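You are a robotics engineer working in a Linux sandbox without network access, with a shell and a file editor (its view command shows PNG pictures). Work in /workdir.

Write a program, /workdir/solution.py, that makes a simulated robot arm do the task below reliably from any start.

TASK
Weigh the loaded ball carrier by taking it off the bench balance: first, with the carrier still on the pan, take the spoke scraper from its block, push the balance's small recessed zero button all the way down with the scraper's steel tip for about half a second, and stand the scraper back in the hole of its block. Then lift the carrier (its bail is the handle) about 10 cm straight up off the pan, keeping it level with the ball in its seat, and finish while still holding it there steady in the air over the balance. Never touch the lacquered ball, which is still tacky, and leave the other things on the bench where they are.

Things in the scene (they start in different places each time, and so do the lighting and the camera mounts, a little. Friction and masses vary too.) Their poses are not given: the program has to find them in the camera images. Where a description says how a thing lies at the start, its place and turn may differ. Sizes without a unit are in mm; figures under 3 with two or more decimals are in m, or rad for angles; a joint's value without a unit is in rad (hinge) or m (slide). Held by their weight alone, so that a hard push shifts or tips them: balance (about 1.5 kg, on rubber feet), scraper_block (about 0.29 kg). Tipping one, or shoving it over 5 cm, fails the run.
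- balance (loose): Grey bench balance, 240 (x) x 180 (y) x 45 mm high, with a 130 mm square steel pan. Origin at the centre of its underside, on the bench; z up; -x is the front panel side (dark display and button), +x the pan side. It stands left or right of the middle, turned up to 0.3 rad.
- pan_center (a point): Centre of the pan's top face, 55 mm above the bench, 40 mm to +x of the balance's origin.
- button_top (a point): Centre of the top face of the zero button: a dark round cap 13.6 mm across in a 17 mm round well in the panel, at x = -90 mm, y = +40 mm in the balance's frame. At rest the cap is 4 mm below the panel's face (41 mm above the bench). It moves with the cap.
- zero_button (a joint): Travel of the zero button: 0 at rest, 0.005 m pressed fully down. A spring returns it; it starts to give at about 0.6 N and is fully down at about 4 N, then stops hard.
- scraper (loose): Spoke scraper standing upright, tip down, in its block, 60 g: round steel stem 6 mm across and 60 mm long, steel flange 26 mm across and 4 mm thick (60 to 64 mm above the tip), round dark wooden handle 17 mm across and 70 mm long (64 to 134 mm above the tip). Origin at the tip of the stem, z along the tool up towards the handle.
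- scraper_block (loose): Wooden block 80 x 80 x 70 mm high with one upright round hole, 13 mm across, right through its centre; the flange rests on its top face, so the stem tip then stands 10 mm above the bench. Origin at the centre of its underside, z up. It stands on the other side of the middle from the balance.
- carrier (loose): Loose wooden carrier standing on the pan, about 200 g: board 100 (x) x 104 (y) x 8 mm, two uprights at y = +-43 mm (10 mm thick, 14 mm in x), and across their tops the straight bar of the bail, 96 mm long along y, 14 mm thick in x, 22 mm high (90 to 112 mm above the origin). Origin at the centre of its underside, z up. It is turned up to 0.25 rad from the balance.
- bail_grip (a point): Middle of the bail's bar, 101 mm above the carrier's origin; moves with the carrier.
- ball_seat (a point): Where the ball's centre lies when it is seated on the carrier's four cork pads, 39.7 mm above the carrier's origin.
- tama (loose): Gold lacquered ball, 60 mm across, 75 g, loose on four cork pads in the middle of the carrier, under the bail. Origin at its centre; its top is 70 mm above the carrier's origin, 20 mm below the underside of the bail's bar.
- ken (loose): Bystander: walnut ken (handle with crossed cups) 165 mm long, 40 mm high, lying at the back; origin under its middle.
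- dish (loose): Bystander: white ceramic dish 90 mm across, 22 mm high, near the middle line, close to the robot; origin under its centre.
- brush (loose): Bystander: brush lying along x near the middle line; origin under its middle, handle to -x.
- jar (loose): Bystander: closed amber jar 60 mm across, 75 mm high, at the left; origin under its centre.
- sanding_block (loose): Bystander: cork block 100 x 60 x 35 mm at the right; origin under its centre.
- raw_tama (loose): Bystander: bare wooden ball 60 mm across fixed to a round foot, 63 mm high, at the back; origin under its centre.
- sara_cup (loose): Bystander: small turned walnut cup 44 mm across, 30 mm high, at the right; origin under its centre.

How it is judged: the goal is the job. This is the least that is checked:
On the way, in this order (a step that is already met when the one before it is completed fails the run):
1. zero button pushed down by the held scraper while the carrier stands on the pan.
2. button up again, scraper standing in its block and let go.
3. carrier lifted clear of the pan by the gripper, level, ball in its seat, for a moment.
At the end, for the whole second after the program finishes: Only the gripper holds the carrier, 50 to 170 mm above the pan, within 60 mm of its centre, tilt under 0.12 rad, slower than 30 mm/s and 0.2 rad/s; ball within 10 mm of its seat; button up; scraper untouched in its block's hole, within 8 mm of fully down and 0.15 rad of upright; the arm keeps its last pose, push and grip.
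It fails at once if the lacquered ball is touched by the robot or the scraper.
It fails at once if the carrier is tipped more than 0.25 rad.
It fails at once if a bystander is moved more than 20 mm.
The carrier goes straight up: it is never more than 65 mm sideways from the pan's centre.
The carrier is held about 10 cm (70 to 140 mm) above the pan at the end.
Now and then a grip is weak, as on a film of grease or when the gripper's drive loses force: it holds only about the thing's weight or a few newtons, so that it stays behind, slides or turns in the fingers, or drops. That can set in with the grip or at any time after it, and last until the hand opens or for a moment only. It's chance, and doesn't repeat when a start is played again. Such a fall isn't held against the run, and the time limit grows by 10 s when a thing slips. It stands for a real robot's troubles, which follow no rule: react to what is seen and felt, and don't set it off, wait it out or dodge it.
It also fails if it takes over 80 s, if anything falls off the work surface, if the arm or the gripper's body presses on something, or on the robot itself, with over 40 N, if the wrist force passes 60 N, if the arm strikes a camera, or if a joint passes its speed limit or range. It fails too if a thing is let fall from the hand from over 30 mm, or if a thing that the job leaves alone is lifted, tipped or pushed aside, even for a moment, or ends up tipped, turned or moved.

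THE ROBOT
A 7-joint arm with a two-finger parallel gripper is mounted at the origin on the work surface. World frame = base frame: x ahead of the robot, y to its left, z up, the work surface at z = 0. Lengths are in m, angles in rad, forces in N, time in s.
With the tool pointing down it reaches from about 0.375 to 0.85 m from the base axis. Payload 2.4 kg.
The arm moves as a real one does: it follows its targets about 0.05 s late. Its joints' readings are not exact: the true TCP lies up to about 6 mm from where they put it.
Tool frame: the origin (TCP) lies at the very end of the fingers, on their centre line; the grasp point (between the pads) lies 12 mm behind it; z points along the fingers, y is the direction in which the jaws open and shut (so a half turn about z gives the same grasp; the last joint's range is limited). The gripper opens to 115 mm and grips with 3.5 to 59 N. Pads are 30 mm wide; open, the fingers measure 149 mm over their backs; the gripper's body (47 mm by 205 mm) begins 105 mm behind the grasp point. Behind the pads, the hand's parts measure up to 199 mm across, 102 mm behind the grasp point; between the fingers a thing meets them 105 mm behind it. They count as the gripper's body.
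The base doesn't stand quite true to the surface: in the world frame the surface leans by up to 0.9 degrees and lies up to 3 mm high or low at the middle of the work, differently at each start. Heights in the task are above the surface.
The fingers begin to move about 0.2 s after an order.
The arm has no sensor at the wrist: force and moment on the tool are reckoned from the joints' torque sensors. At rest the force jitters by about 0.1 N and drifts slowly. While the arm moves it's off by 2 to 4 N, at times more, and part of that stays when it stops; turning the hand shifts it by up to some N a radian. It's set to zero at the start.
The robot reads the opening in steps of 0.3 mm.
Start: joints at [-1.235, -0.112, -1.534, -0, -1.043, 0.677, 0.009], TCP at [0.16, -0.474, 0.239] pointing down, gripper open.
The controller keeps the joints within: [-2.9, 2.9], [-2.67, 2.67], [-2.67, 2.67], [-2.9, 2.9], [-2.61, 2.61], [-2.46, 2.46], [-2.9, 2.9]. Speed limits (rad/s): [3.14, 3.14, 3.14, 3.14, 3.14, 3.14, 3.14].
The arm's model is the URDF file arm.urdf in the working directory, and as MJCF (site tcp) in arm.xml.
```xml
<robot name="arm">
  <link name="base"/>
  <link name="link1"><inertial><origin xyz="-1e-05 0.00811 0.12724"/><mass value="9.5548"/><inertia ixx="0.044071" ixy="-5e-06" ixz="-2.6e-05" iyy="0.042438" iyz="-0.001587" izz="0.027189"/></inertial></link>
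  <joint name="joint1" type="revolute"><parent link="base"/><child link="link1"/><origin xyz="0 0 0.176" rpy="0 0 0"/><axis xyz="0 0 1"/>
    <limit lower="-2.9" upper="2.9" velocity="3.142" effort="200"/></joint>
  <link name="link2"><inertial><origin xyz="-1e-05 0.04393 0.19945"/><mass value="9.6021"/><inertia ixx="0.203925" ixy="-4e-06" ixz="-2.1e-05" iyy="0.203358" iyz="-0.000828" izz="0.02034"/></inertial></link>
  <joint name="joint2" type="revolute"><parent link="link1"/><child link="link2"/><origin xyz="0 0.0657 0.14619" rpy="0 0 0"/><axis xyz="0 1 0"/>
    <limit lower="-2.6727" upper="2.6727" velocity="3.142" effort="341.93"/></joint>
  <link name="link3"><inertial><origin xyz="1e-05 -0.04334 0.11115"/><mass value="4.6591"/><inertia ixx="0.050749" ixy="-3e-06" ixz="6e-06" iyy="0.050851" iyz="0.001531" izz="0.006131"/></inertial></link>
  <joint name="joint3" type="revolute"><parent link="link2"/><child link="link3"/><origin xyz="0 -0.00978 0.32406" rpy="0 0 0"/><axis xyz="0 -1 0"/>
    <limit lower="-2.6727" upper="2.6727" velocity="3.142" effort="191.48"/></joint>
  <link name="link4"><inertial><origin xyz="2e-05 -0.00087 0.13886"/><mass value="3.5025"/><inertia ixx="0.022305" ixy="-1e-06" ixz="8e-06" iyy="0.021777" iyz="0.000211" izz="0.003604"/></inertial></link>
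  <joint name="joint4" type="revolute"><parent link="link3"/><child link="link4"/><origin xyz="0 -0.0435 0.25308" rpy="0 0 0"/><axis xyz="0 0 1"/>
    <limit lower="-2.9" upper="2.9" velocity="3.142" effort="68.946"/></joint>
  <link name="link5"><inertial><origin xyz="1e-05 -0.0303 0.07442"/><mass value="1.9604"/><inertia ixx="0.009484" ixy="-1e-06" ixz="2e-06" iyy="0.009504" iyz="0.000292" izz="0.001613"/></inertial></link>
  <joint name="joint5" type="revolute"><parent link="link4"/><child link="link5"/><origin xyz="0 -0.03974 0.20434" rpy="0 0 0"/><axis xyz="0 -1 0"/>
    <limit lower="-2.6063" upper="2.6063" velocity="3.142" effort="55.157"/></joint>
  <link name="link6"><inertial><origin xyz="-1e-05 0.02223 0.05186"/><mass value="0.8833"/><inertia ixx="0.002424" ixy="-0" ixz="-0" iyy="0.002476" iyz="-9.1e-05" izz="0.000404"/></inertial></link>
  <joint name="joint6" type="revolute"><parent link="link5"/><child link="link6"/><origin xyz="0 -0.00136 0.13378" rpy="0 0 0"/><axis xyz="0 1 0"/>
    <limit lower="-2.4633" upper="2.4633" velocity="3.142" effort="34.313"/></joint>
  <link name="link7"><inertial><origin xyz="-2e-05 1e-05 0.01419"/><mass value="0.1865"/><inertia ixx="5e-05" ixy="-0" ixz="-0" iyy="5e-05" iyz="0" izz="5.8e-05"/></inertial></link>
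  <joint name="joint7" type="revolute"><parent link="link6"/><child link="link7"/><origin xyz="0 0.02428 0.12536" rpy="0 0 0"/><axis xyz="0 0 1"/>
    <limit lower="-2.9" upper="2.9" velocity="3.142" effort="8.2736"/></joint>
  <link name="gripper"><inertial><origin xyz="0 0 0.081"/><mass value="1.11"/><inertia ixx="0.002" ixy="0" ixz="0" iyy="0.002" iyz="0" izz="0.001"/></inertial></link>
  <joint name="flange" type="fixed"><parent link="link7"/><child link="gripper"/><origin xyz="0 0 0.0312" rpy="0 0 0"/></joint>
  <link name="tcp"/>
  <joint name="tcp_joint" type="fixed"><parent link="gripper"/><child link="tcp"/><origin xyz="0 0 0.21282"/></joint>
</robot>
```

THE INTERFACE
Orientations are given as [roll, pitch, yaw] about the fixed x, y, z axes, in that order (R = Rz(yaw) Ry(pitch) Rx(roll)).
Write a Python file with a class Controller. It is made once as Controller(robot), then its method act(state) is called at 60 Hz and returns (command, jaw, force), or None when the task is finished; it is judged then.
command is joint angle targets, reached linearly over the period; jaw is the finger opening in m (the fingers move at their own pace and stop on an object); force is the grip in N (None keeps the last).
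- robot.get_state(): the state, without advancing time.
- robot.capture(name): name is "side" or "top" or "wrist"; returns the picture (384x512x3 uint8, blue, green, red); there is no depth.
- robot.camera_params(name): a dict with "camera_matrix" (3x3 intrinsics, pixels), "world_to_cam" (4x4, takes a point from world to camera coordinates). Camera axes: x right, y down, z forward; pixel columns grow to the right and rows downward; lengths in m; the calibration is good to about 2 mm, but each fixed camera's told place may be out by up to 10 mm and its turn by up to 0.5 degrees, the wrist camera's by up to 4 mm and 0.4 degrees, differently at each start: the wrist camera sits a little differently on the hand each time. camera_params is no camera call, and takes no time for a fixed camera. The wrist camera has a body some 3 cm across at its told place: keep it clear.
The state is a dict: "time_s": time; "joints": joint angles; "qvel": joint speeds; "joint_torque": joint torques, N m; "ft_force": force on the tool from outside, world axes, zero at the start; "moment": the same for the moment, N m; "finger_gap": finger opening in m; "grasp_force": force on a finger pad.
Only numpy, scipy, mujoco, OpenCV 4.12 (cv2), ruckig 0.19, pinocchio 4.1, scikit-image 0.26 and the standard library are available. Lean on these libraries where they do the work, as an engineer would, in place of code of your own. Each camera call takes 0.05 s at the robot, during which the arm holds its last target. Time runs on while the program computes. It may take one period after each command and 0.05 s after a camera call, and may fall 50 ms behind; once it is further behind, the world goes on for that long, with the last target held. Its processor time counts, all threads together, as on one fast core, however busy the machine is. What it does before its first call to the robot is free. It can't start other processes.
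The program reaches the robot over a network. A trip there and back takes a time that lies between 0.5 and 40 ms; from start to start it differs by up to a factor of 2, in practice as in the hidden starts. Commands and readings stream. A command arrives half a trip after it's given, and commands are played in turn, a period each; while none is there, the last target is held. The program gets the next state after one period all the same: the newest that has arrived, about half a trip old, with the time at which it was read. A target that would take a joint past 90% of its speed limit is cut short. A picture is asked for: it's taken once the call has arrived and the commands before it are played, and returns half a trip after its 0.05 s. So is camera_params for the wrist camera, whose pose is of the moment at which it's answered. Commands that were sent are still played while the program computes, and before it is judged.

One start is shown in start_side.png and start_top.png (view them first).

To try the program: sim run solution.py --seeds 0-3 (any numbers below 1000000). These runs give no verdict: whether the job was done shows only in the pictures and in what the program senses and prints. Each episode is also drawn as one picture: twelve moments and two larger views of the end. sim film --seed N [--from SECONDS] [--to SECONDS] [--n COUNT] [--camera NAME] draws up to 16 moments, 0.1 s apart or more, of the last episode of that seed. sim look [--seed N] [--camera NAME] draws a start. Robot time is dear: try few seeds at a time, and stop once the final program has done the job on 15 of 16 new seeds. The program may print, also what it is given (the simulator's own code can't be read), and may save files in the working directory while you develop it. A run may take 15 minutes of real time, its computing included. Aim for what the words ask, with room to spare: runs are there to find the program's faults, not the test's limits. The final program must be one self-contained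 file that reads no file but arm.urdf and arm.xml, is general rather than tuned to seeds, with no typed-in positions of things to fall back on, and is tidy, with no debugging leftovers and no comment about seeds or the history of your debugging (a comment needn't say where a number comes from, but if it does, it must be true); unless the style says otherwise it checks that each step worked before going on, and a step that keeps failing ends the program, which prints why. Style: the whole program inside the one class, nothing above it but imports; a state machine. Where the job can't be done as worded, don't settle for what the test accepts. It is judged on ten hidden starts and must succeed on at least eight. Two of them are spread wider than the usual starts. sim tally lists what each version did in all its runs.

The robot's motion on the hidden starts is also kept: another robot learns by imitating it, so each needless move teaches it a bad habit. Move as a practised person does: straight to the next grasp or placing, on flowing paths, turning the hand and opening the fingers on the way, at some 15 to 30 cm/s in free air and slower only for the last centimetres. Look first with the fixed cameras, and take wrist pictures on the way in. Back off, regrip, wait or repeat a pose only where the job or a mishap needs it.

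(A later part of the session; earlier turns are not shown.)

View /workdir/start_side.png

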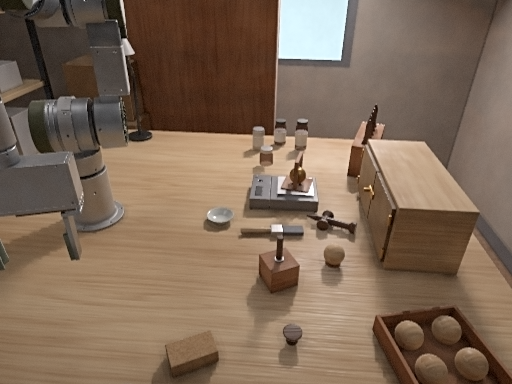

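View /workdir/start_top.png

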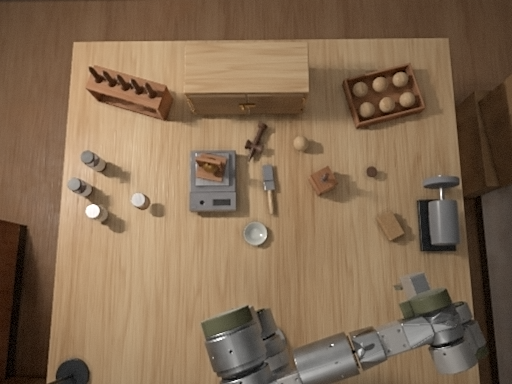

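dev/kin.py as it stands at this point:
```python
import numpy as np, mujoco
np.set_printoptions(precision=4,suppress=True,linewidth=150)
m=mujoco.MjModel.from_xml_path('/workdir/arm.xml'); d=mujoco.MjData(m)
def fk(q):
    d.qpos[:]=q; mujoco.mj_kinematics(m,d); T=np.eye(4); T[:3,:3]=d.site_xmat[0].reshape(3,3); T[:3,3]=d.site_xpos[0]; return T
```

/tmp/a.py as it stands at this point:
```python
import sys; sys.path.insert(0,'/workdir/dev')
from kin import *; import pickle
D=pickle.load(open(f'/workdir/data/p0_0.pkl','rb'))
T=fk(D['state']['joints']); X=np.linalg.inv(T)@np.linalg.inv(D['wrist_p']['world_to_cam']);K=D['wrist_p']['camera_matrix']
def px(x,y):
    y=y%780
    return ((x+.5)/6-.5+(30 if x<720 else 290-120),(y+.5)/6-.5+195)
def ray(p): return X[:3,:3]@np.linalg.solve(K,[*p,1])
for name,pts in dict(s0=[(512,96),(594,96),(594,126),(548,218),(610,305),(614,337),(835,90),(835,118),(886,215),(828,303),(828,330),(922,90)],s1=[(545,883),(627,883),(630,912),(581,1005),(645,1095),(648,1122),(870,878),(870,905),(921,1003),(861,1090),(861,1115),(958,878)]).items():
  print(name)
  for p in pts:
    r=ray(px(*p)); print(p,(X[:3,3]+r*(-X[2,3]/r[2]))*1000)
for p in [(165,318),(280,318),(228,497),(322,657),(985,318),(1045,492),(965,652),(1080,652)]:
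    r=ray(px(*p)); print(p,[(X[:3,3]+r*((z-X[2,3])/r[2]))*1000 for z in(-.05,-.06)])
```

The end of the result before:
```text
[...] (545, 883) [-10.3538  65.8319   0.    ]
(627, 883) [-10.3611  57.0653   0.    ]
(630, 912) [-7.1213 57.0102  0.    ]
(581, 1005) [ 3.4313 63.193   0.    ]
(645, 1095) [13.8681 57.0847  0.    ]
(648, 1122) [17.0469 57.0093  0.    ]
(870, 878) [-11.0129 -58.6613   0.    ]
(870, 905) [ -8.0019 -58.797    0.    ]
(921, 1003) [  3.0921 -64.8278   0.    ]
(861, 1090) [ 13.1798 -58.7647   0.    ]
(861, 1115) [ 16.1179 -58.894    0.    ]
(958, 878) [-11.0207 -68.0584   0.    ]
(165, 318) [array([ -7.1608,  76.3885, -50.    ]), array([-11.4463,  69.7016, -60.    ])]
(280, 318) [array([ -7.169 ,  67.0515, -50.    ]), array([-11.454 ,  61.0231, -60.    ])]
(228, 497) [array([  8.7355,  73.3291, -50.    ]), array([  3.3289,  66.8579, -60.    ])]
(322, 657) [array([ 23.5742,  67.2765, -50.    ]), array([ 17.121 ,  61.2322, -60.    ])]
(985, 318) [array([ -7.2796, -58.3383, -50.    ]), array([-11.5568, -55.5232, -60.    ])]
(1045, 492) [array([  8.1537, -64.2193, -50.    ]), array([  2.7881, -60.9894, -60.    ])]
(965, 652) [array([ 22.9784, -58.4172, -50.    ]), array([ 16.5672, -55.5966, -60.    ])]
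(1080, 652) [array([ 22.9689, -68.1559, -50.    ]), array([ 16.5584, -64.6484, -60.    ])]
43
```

```bash
cd /workdir; mkdir -p data/top; for i in $(seq 4 43); do cp pics/look_$i.png data/top/$((i-2)).png; done; cat > /tmp/a.py <<'E'
import cv2,numpy as np
rows=[]
for s in (2,5,6,8,9,13,20,27):
    im=cv2.imread(f'/workdir/data/top/{s}.png')[110:270,120:400]
    L=np.log(cv2.GaussianBlur(im.astype('f4'),(0,0),0.8)+4)
    a=L[...,2]-L[...,1]; b=L[...,2]-L[...,0]; l=L.mean(2)
    f=lambda x,k: cv2.cvtColor(np.clip(128+k*(x-np.median(x)),0,255).astype('u1'),cv2.COLOR_GRAY2BGR)
    rows.append(np.hstack([im,f(a,600),f(b,250),f(l,150)]))
cv2.imwrite('/tmp/m.png',cv2.resize(np.vstack(rows),None,fx=1.3,fy=1.3))
E
python /tmp/a.py
```

View /tmp/m.png

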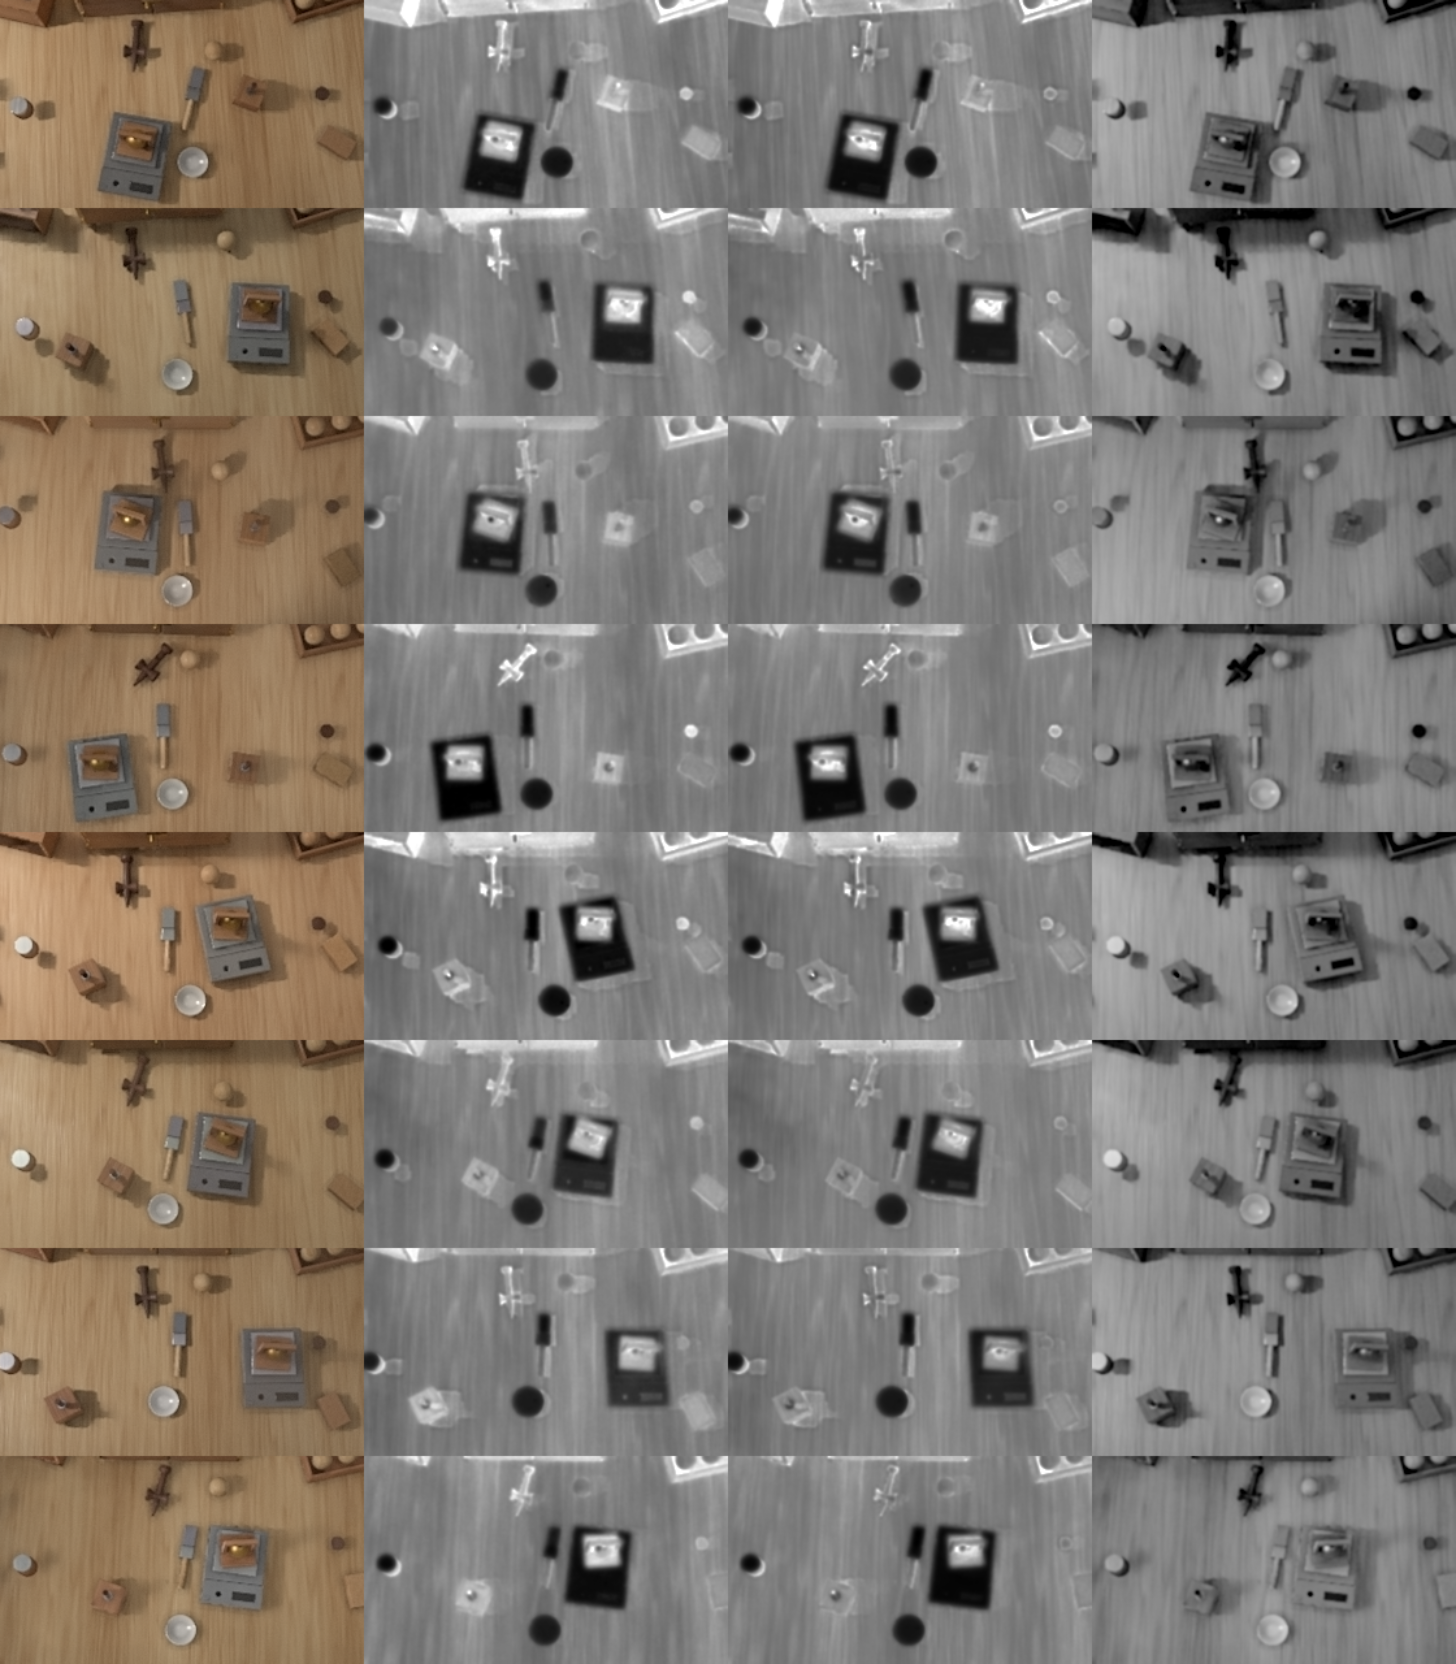

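```bash
cd /workdir; cat > /tmp/a.py <<'E'
import cv2,numpy as np
T=[]
for s in range(2,42):
    im=cv2.imread(f'/workdir/data/top/{s}.png')[110:270,120:400]
    L=np.log(cv2.GaussianBlur(im.astype('f4'),(0,0),0.8)+4)
    a=L[...,2]-L[...,1]; b=L[...,1]-L[...,0]
    a-=np.median(a); b-=np.median(b)
    c=a-0.6*b
    T.append(np.clip(100+1500*c,0,255).astype('u1'))
cv2.imwrite('/tmp/m.png',np.vstack([np.hstack(T[i:i+5]) for i in range(0,40,5)]))
E
python /tmp/a.py
```

View /tmp/m.png

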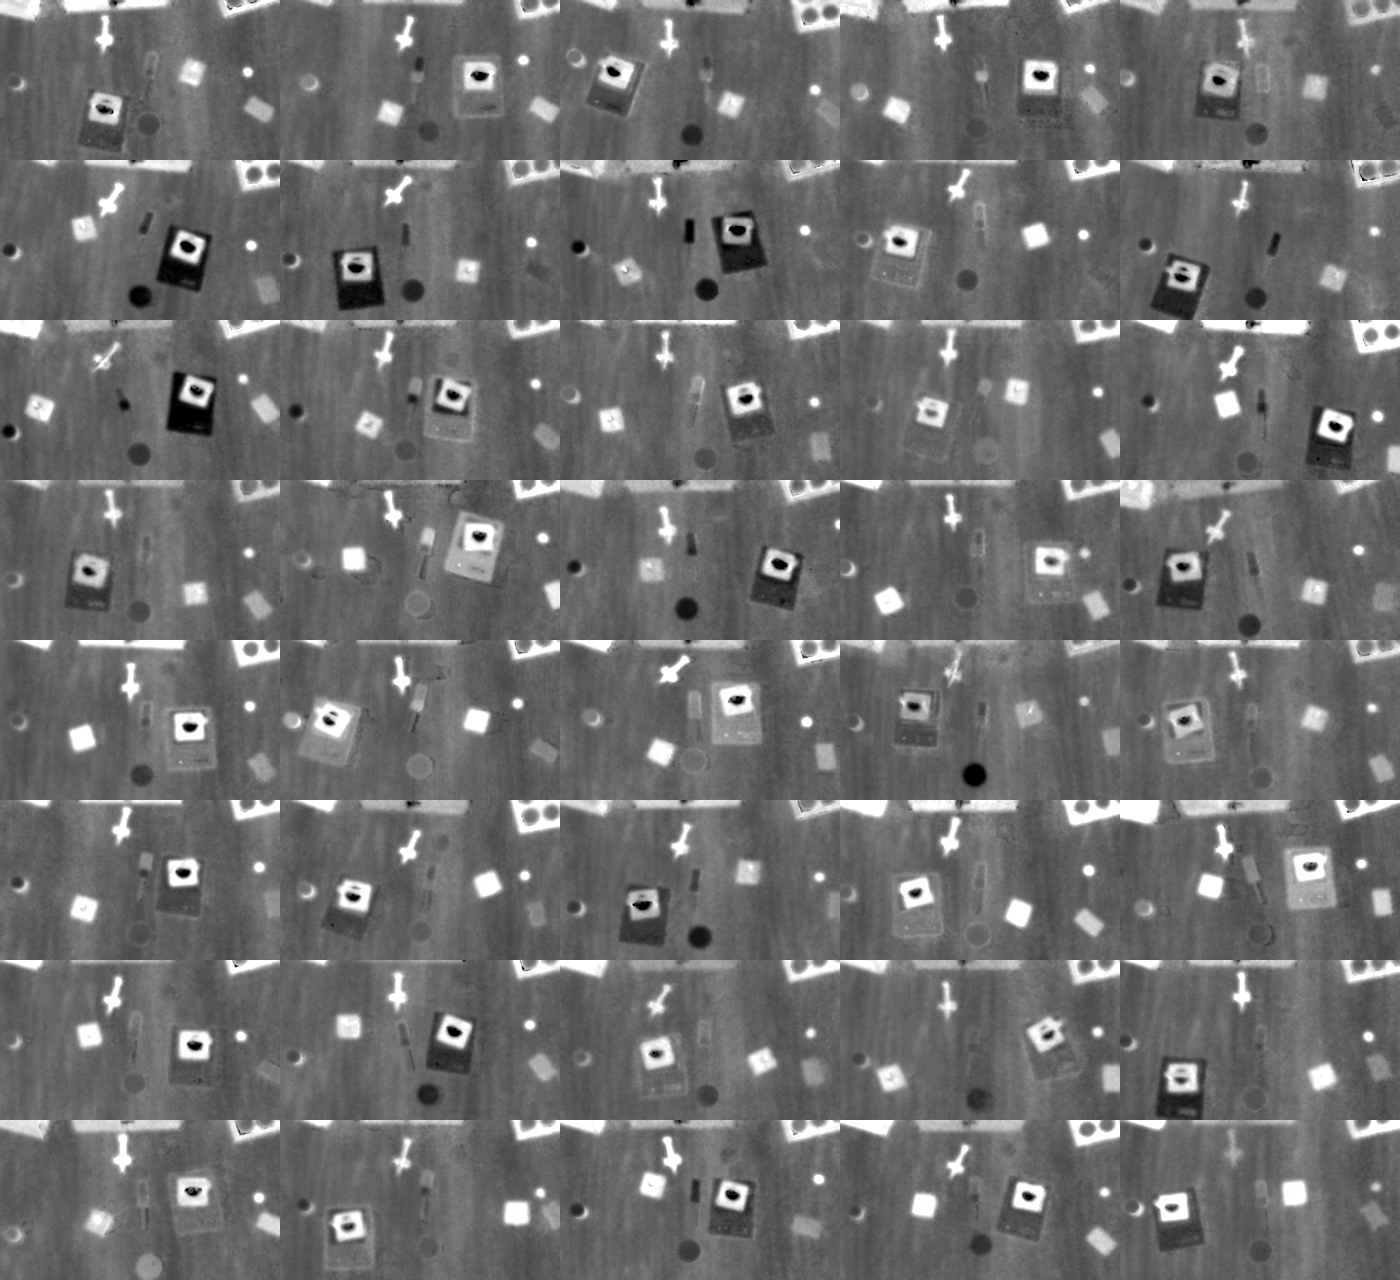

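```bash
cd /workdir; cat > dev/probe1.py <<'E'
import numpy as np, cv2, pickle, time, os, mujoco, ruckig
from scipy.spatial.transform import Rotation as Rot
class Controller:
    def __init__(s, robot):
        s.r=robot; s.m=mujoco.MjModel.from_xml_path('arm.xml'); s.d=mujoco.MjData(s.m)
        s.g=s.run(); s.log=[]; s.pics=[]; s.jaw=0.115; s.force=20
    def fk(s,q):
        s.d.qpos[:]=q; mujoco.mj_kinematics(s.m,s.d); T=np.eye(4); T[:3,:3]=s.d.site_xmat[0].reshape(3,3); T[:3,3]=s.d.site_xpos[0]; return T
    def ik(s,p):
        R=Rot.from_euler('xyz',[np.pi,0,p[3]]).as_matrix(); q=s.q.copy(); J=np.zeros((6,7))
        for i in range(3):
            T=s.fk(q); mujoco.mj_comPos(s.m,s.d); mujoco.mj_jacSite(s.m,s.d,J[:3],J[3:],0)
            e=np.r_[p[:3]-T[:3,3],Rot.from_matrix(R@T[:3,:3].T).as_rotvec()]
            q+=J.T@np.linalg.solve(J@J.T+1e-6*np.eye(6),e)
        return q
    def move(s,p,v=0.28):
        o=ruckig.Ruckig(4,1/60); i=ruckig.InputParameter(4); out=ruckig.OutputParameter(4)
        i.current_position=list(s.p); i.target_position=list(p); i.max_velocity=[v]*3+[1.5]; i.max_acceleration=[.9]*3+[4]; i.max_jerk=[6]*3+[30]; i.synchronization=ruckig.Synchronization.Phase
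        while True:
            r=o.update(i,out); out.pass_to_input(i); s.p=np.array(out.new_position); s.q=s.ik(s.p); yield
            if r!=ruckig.Result.Working: return
    def wait(s,t):
        for _ in range(int(t*60)): yield
    def pic(s,name,c='wrist'):
        a=s.r.get_state(); im=s.r.capture(c); b=s.r.get_state(); p=s.r.camera_params(c)
        s.pics.append(dict(name=name,im=im,p=p,a=a,b=b,c=s.r.get_state())); return im,p
    def ortho(s,f,p,z,x0,y0,nx,ny,res):
        P=p['camera_matrix']@p['world_to_cam'][:3]
        H=P@np.array([[0,res,x0],[res,0,y0],[0,0,z],[0,0,1.]])
        return cv2.warpPerspective(f,H,(ny,nx),flags=cv2.INTER_LINEAR|cv2.WARP_INVERSE_MAP)
    def match(s,o,hx,hy,yaws,res,pad):
        n=int((np.hypot(hx,hy)+pad)/res); X,Y=np.mgrid[-n:n+1,-n:n+1]*res; best=(-1,)
        for a in yaws:
            u=X*np.cos(a)+Y*np.sin(a); v=-X*np.sin(a)+Y*np.cos(a)
            t=np.clip(.5-np.maximum(abs(u)-hx,abs(v)-hy)/res,0,1).astype('f4')
            c=cv2.matchTemplate(o,t-t.mean(),cv2.TM_CCORR); _,mx,_,l=cv2.minMaxLoc(c)
            if mx>best[0]: best=(mx,(l[1]+n)*res,(l[0]+n)*res,a)
        return best
    def run(s):
        s.q=np.array(s.st['joints']); T=s.fk(s.q); s.p=np.r_[T[:3,3],np.arctan2(T[1,0],T[0,0])]
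        im,p=s.pic('top','top'); s.pic('side','side'); s.pic('start')
        L=np.log(im.astype('f4')+4); a=L[...,2]-L[...,1]; b=L[...,1]-L[...,0]
        o=s.ortho(-(a+b),p,.04,.2,-.55,130,220,.005); o-=np.median(o)
        r=s.match(np.clip(o,0,.4),.12,.09,np.arange(-.4,.41,.05),.005,.01); bal=np.array([r[1]+.2,r[2]-.55,r[3]])
        y0=-.42 if bal[1]>0 else -.02
        o=s.ortho(a-.6*b,p,.06,.3,y0,100,88,.005); o-=np.median(o)
        r=s.match(np.clip(o,0,.07),.042,.042,np.arange(0,1.57,.13),.005,.01); blk=np.array([r[1]+.3,r[2]+y0,r[3]])
        print(bal,blk); s.bal=bal; s.blk=blk
        c,n=np.cos(bal[2]),np.sin(bal[2]); R=np.array([[c,-n],[n,c]]); yaw=np.pi/2+bal[2]
        s.jaw=.06
        yield from s.move([*blk[:2],.19,yaw]); s.pic('blk'); yield from s.wait(.5); s.pic('blk2')
        yield from s.move([*blk[:2],.22,yaw])
        s.jaw=.008
        yield from s.move([*(bal[:2]+R@[-.09,.04]),.22,yaw])
        yield from s.move([*(bal[:2]+R@[-.09,.04]),.15,yaw]); s.pic('btn'); yield from s.wait(.3)
        yield from s.move([*(bal[:2]+R@[-.09,.04]),.22,yaw])
        s.jaw=.06
        yield from s.move([*(bal[:2]+R@[.04,0]),.22,yaw]); s.pic('bail'); yield from s.wait(.3)
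    def act(s, st):
        s.st=st
        try: next(s.g)
        except StopIteration:
            n=len([f for f in os.listdir('/workdir/data') if f.startswith('p1_')])
            pickle.dump(dict(log=s.log,pics=s.pics,bal=s.bal,blk=s.blk),open('/workdir/data/p1_%d.pkl'%n,'wb')); return None
        s.log.append((st,s.q.copy(),s.p.copy()))
        return s.q,s.jaw,s.force
E
sim run dev/probe1.py --seeds 2-5; cat > /tmp/a.py <<'E'
import cv2,numpy as np,pickle
rows=[]
for i in range(4):
    D=pickle.load(open(f'/workdir/data/p1_{i}.pkl','rb'))
    rows.append(np.hstack([p['im'] for p in D['pics'] if p['name'] in('blk','btn','bail')]))
cv2.imwrite('/tmp/m.png',np.vstack(rows))
E
python /tmp/a.py; python -c "import matplotlib"
```

View /tmp/m.png

```text
seed 2: ran (10.14 s)
  peaks (forces smoothed over 0.04 s; joint_speed as a share of its limit): {'wrist_N': 1.92, 'joint_speed': 0.31}
  printed:
    [ 0.47   0.135 -0.25 ] [ 0.63 -0.22  1.17]
seed 3: ran (10.26 s)
  peaks (forces smoothed over 0.04 s; joint_speed as a share of its limit): {'wrist_N': 2.19, 'joint_speed': 0.32}
  printed:
    [ 0.57  -0.225  0.05 ] [0.45  0.115 1.17 ]
seed 4: ran (10.09 s)
  peaks (forces smoothed over 0.04 s; joint_speed as a share of its limit): {'wrist_N': 8.14, 'joint_speed': 0.42}
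  printed:
    [ 0.57   0.335 -0.25 ] [ 0.515 -0.12   1.17 ]
seed 5: ran (11.71 s)
  peaks (forces smoothed over 0.04 s; joint_speed as a share of its limit): {'wrist_N': 2.14, 'joint_speed': 0.34}
  printed:
    [ 0.545 -0.245 -0.15 ] [0.505 0.305 1.17 ]
seed 2 drawn, picture: /workdir/pics/film_6_2.png
seed 3 drawn, picture: /workdir/pics/film_6_3.png
seed 4 drawn, picture: /workdir/pics/film_6_4.png
seed 5 drawn, picture: /workdir/pics/film_6_5.png
4 run
Traceback (most recent call last):
  File "<string>", line 1, in <module>
    import matplotlib
ModuleNotFoundError: No module named 'matplotlib'
```

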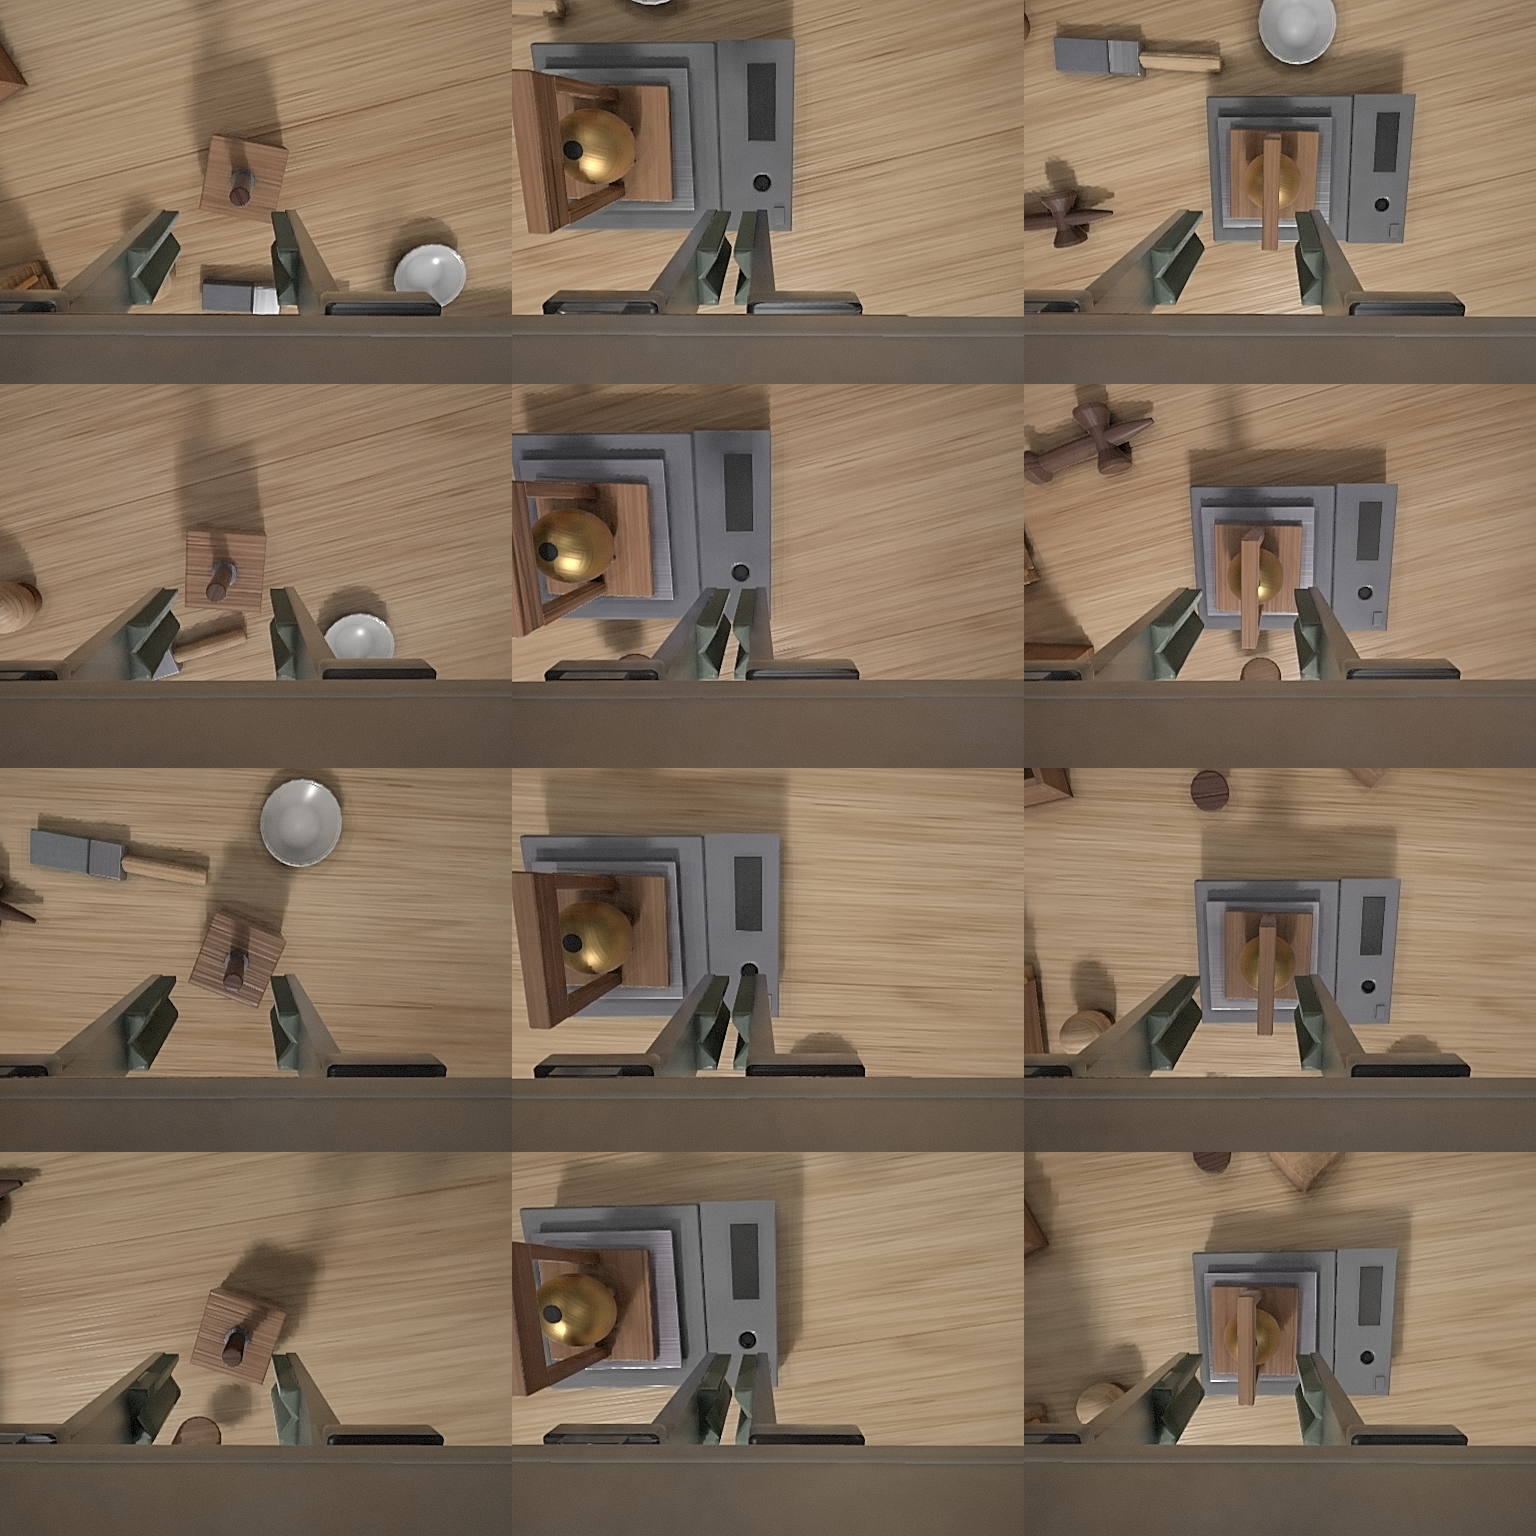

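```bash
cd /workdir; cat > dev/plot.py <<'E'
import cv2,numpy as np
def plot(t,ys,title,w=1500,h=200):
    im=np.full((h,w,3),255,'u1'); ys=np.asarray(ys).reshape(len(t),-1); lo,hi=ys.min(),ys.max()+1e-9; t=np.asarray(t)
    X=lambda v:40+(v-t[0])/(t[-1]-t[0])*(w-50); Y=lambda v:h-10-(v-lo)/(hi-lo)*(h-25)
    for k in range(int(np.ceil(t[0])),int(t[-1])+1): cv2.line(im,(int(X(k)),0),(int(X(k)),h),(220,)*3); cv2.putText(im,str(k),(int(X(k)),h-2),0,.35,(0,0,0))
    if lo<0<hi: cv2.line(im,(0,int(Y(0))),(w,int(Y(0))),(200,)*3)
    for y,c in zip(ys.T,[(0,0,255),(0,160,0),(255,0,0),(0,0,0),(200,0,200),(0,180,200),(200,150,0)]): cv2.polylines(im,[np.c_[X(t),Y(y)].astype('i4')],False,c)
    cv2.putText(im,f'{title} [{lo:.3f},{hi:.3f}]',(5,12),0,.45,(0,0,0)); return im
E
cat > /tmp/a.py <<'E'
import sys; sys.path.insert(0,'/workdir/dev')
from kin import *; from plot import *; import pickle
o=[]
for i in (0,1,2,3):
    D=pickle.load(open(f'/workdir/data/p1_{i}.pkl','rb')); L=D['log']; print(D['bal'])
    t=[l[0]['time_s'] for l in L]
    P=np.array([fk(l[0]['joints'])[:3,3] for l in L]); C=np.array([l[2][:3] for l in L])
    if i==0: o.append(plot(t,C,'cmd'))
    o.append(plot(t,np.clip((P-C)*1000,-8,8),'err')); o.append(plot(t,[l[0]['ft_force'] for l in L],'F'))
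    for p in D['pics']: print(p['name'],p['a']['time_s'],p['b']['time_s'],p['c']['time_s'],(fk(p['b']['joints'])[:3,3]-fk(p['a']['joints'])[:3,3])*1000, (np.linalg.inv(fk(p['c']['joints']))@np.linalg.inv(p['p']['world_to_cam']))[:3,3]*1000,p['c']['finger_gap'])
cv2.imwrite('/tmp/m.png',np.vstack(o))
E
python /tmp/a.py
```

View /tmp/m.png

View /workdir/pics/film_6_4.png

```text
[ 0.47   0.135 -0.25 ]
top 0.0 0.0667 0.0667 [ 0.0482 -0.0015  0.0081] [  441.1892   218.8907 -1520.039 ] 0.115354
side 0.0667 0.1417 0.1417 [-0.0325 -0.0289  0.0248] [-625.26    258.5218 -469.6063] 0.115354
start 0.1417 0.225 0.25 [0.0432 0.0166 0.0105] [ -67.9005  -18.4416 -191.7292] 0.115354
blk 2.4 2.4833 2.5167 [ 0.6729 -1.2489  2.1062] [ -67.9063  -18.4316 -191.7198] 0.060006
blk2 3.0167 3.0917 3.125 [ 0.0496 -0.2172  0.2508] [ -67.9051  -18.4239 -191.734 ] 0.060006
btn 6.3583 6.4417 6.4667 [1.5711 0.7629 0.9934] [ -67.9031  -18.4255 -191.7341] 0.007946
bail 8.4 8.4833 8.5083 [0.0504 0.537  0.8865] [ -67.966   -18.3953 -191.6426] 0.060006
[ 0.57   0.335 -0.25 ]
top 0.0 0.0667 0.0667 [-0.2784  0.8338 -1.093 ] [  447.5452   222.4405 -1520.7179] 0.115354
side 0.0667 0.15 0.15 [ 0.2222 -1.0725  1.3133] [-657.257   275.2542 -489.5374] 0.115354
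start 0.15 0.225 0.25 [-0.3868  0.6387 -0.8526] [ -67.9112  -18.431  -191.7464] 0.115354
blk 2.0 2.0833 2.1083 [ 1.5174 -0.9056  2.3473] [ -67.8969  -18.4415 -191.7297] 0.060006
blk2 2.6083 2.6917 2.7167 [ 0.039  -0.1231  0.0534] [ -67.9242  -18.4311 -191.73  ] 0.060006
btn 6.3167 6.3917 6.425 [1.4422 0.8926 1.436 ] [ -67.9092  -18.3733 -191.8169] 0.007946
bail 8.3583 8.4417 8.4667 [-0.107   1.1081  1.0391] [ -67.907   -18.4255 -191.7386] 0.060006
[ 0.57  -0.225  0.05 ]
top 0.0 0.0667 0.0667 [0.0727 0.0223 0.0111] [  438.3807   208.6148 -1514.2227] 0.115354
side 0.0667 0.1583 0.1583 [-0.0645 -0.042   0.0179] [-606.0113  237.8435 -439.0971] 0.115354
start 0.1583 0.2417 0.275 [0.0769 0.0242 0.0204] [ -67.9124  -18.4239 -191.7418] 0.115354
blk 2.8417 2.925 2.9667 [ 0.4099 -0.3868  0.691 ] [ -67.9272  -18.4751 -191.7061] 0.060006
blk2 3.4667 3.55 3.5833 [ 0.0078 -0.0294 -0.0165] [ -67.91    -18.439  -191.7359] 0.060006
btn 6.4167 6.5 6.5417 [ 1.7247 -0.643   1.2044] [ -67.9242  -18.3853 -191.8458] 0.007946
bail 8.5083 8.5917 8.625 [ 0.3108 -0.1573  1.8653] [ -67.9112  -18.4273 -191.7308] 0.060006
[ 0.545 -0.245 -0.15 ]
top 0.0 0.075 0.075 [ 0.0661  0.0425 -0.0011] [  432.178    218.1948 -1501.4547] 0.115354
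side 0.075 0.1667 0.1667 [-0.0531 -0.0504  0.0282] [-631.7604  241.0646 -451.9395] 0.115354
start 0.1667 0.25 0.2917 [ 0.0713 -0.      0.0285] [ -67.8963  -18.4458 -191.7371] 0.115354
blk 3.5417 3.6333 3.675 [ 0.9079 -0.0839  1.6377] [ -67.9436  -18.4305 -191.7808] 0.060006
blk2 4.175 4.275 4.3083 [ 0.0624 -0.0081  0.0254] [ -67.9108  -18.4222 -191.7228] 0.060006
btn 7.8417 7.9333 7.975 [ 1.8167 -0.7279  1.1669] [ -67.8978  -18.4196 -191.7327] 0.007946
bail 9.925 10.025 10.0667 [ 0.0982 -1.1248  1.9463] [ -67.8471  -18.3788 -191.913 ] 0.060006
```

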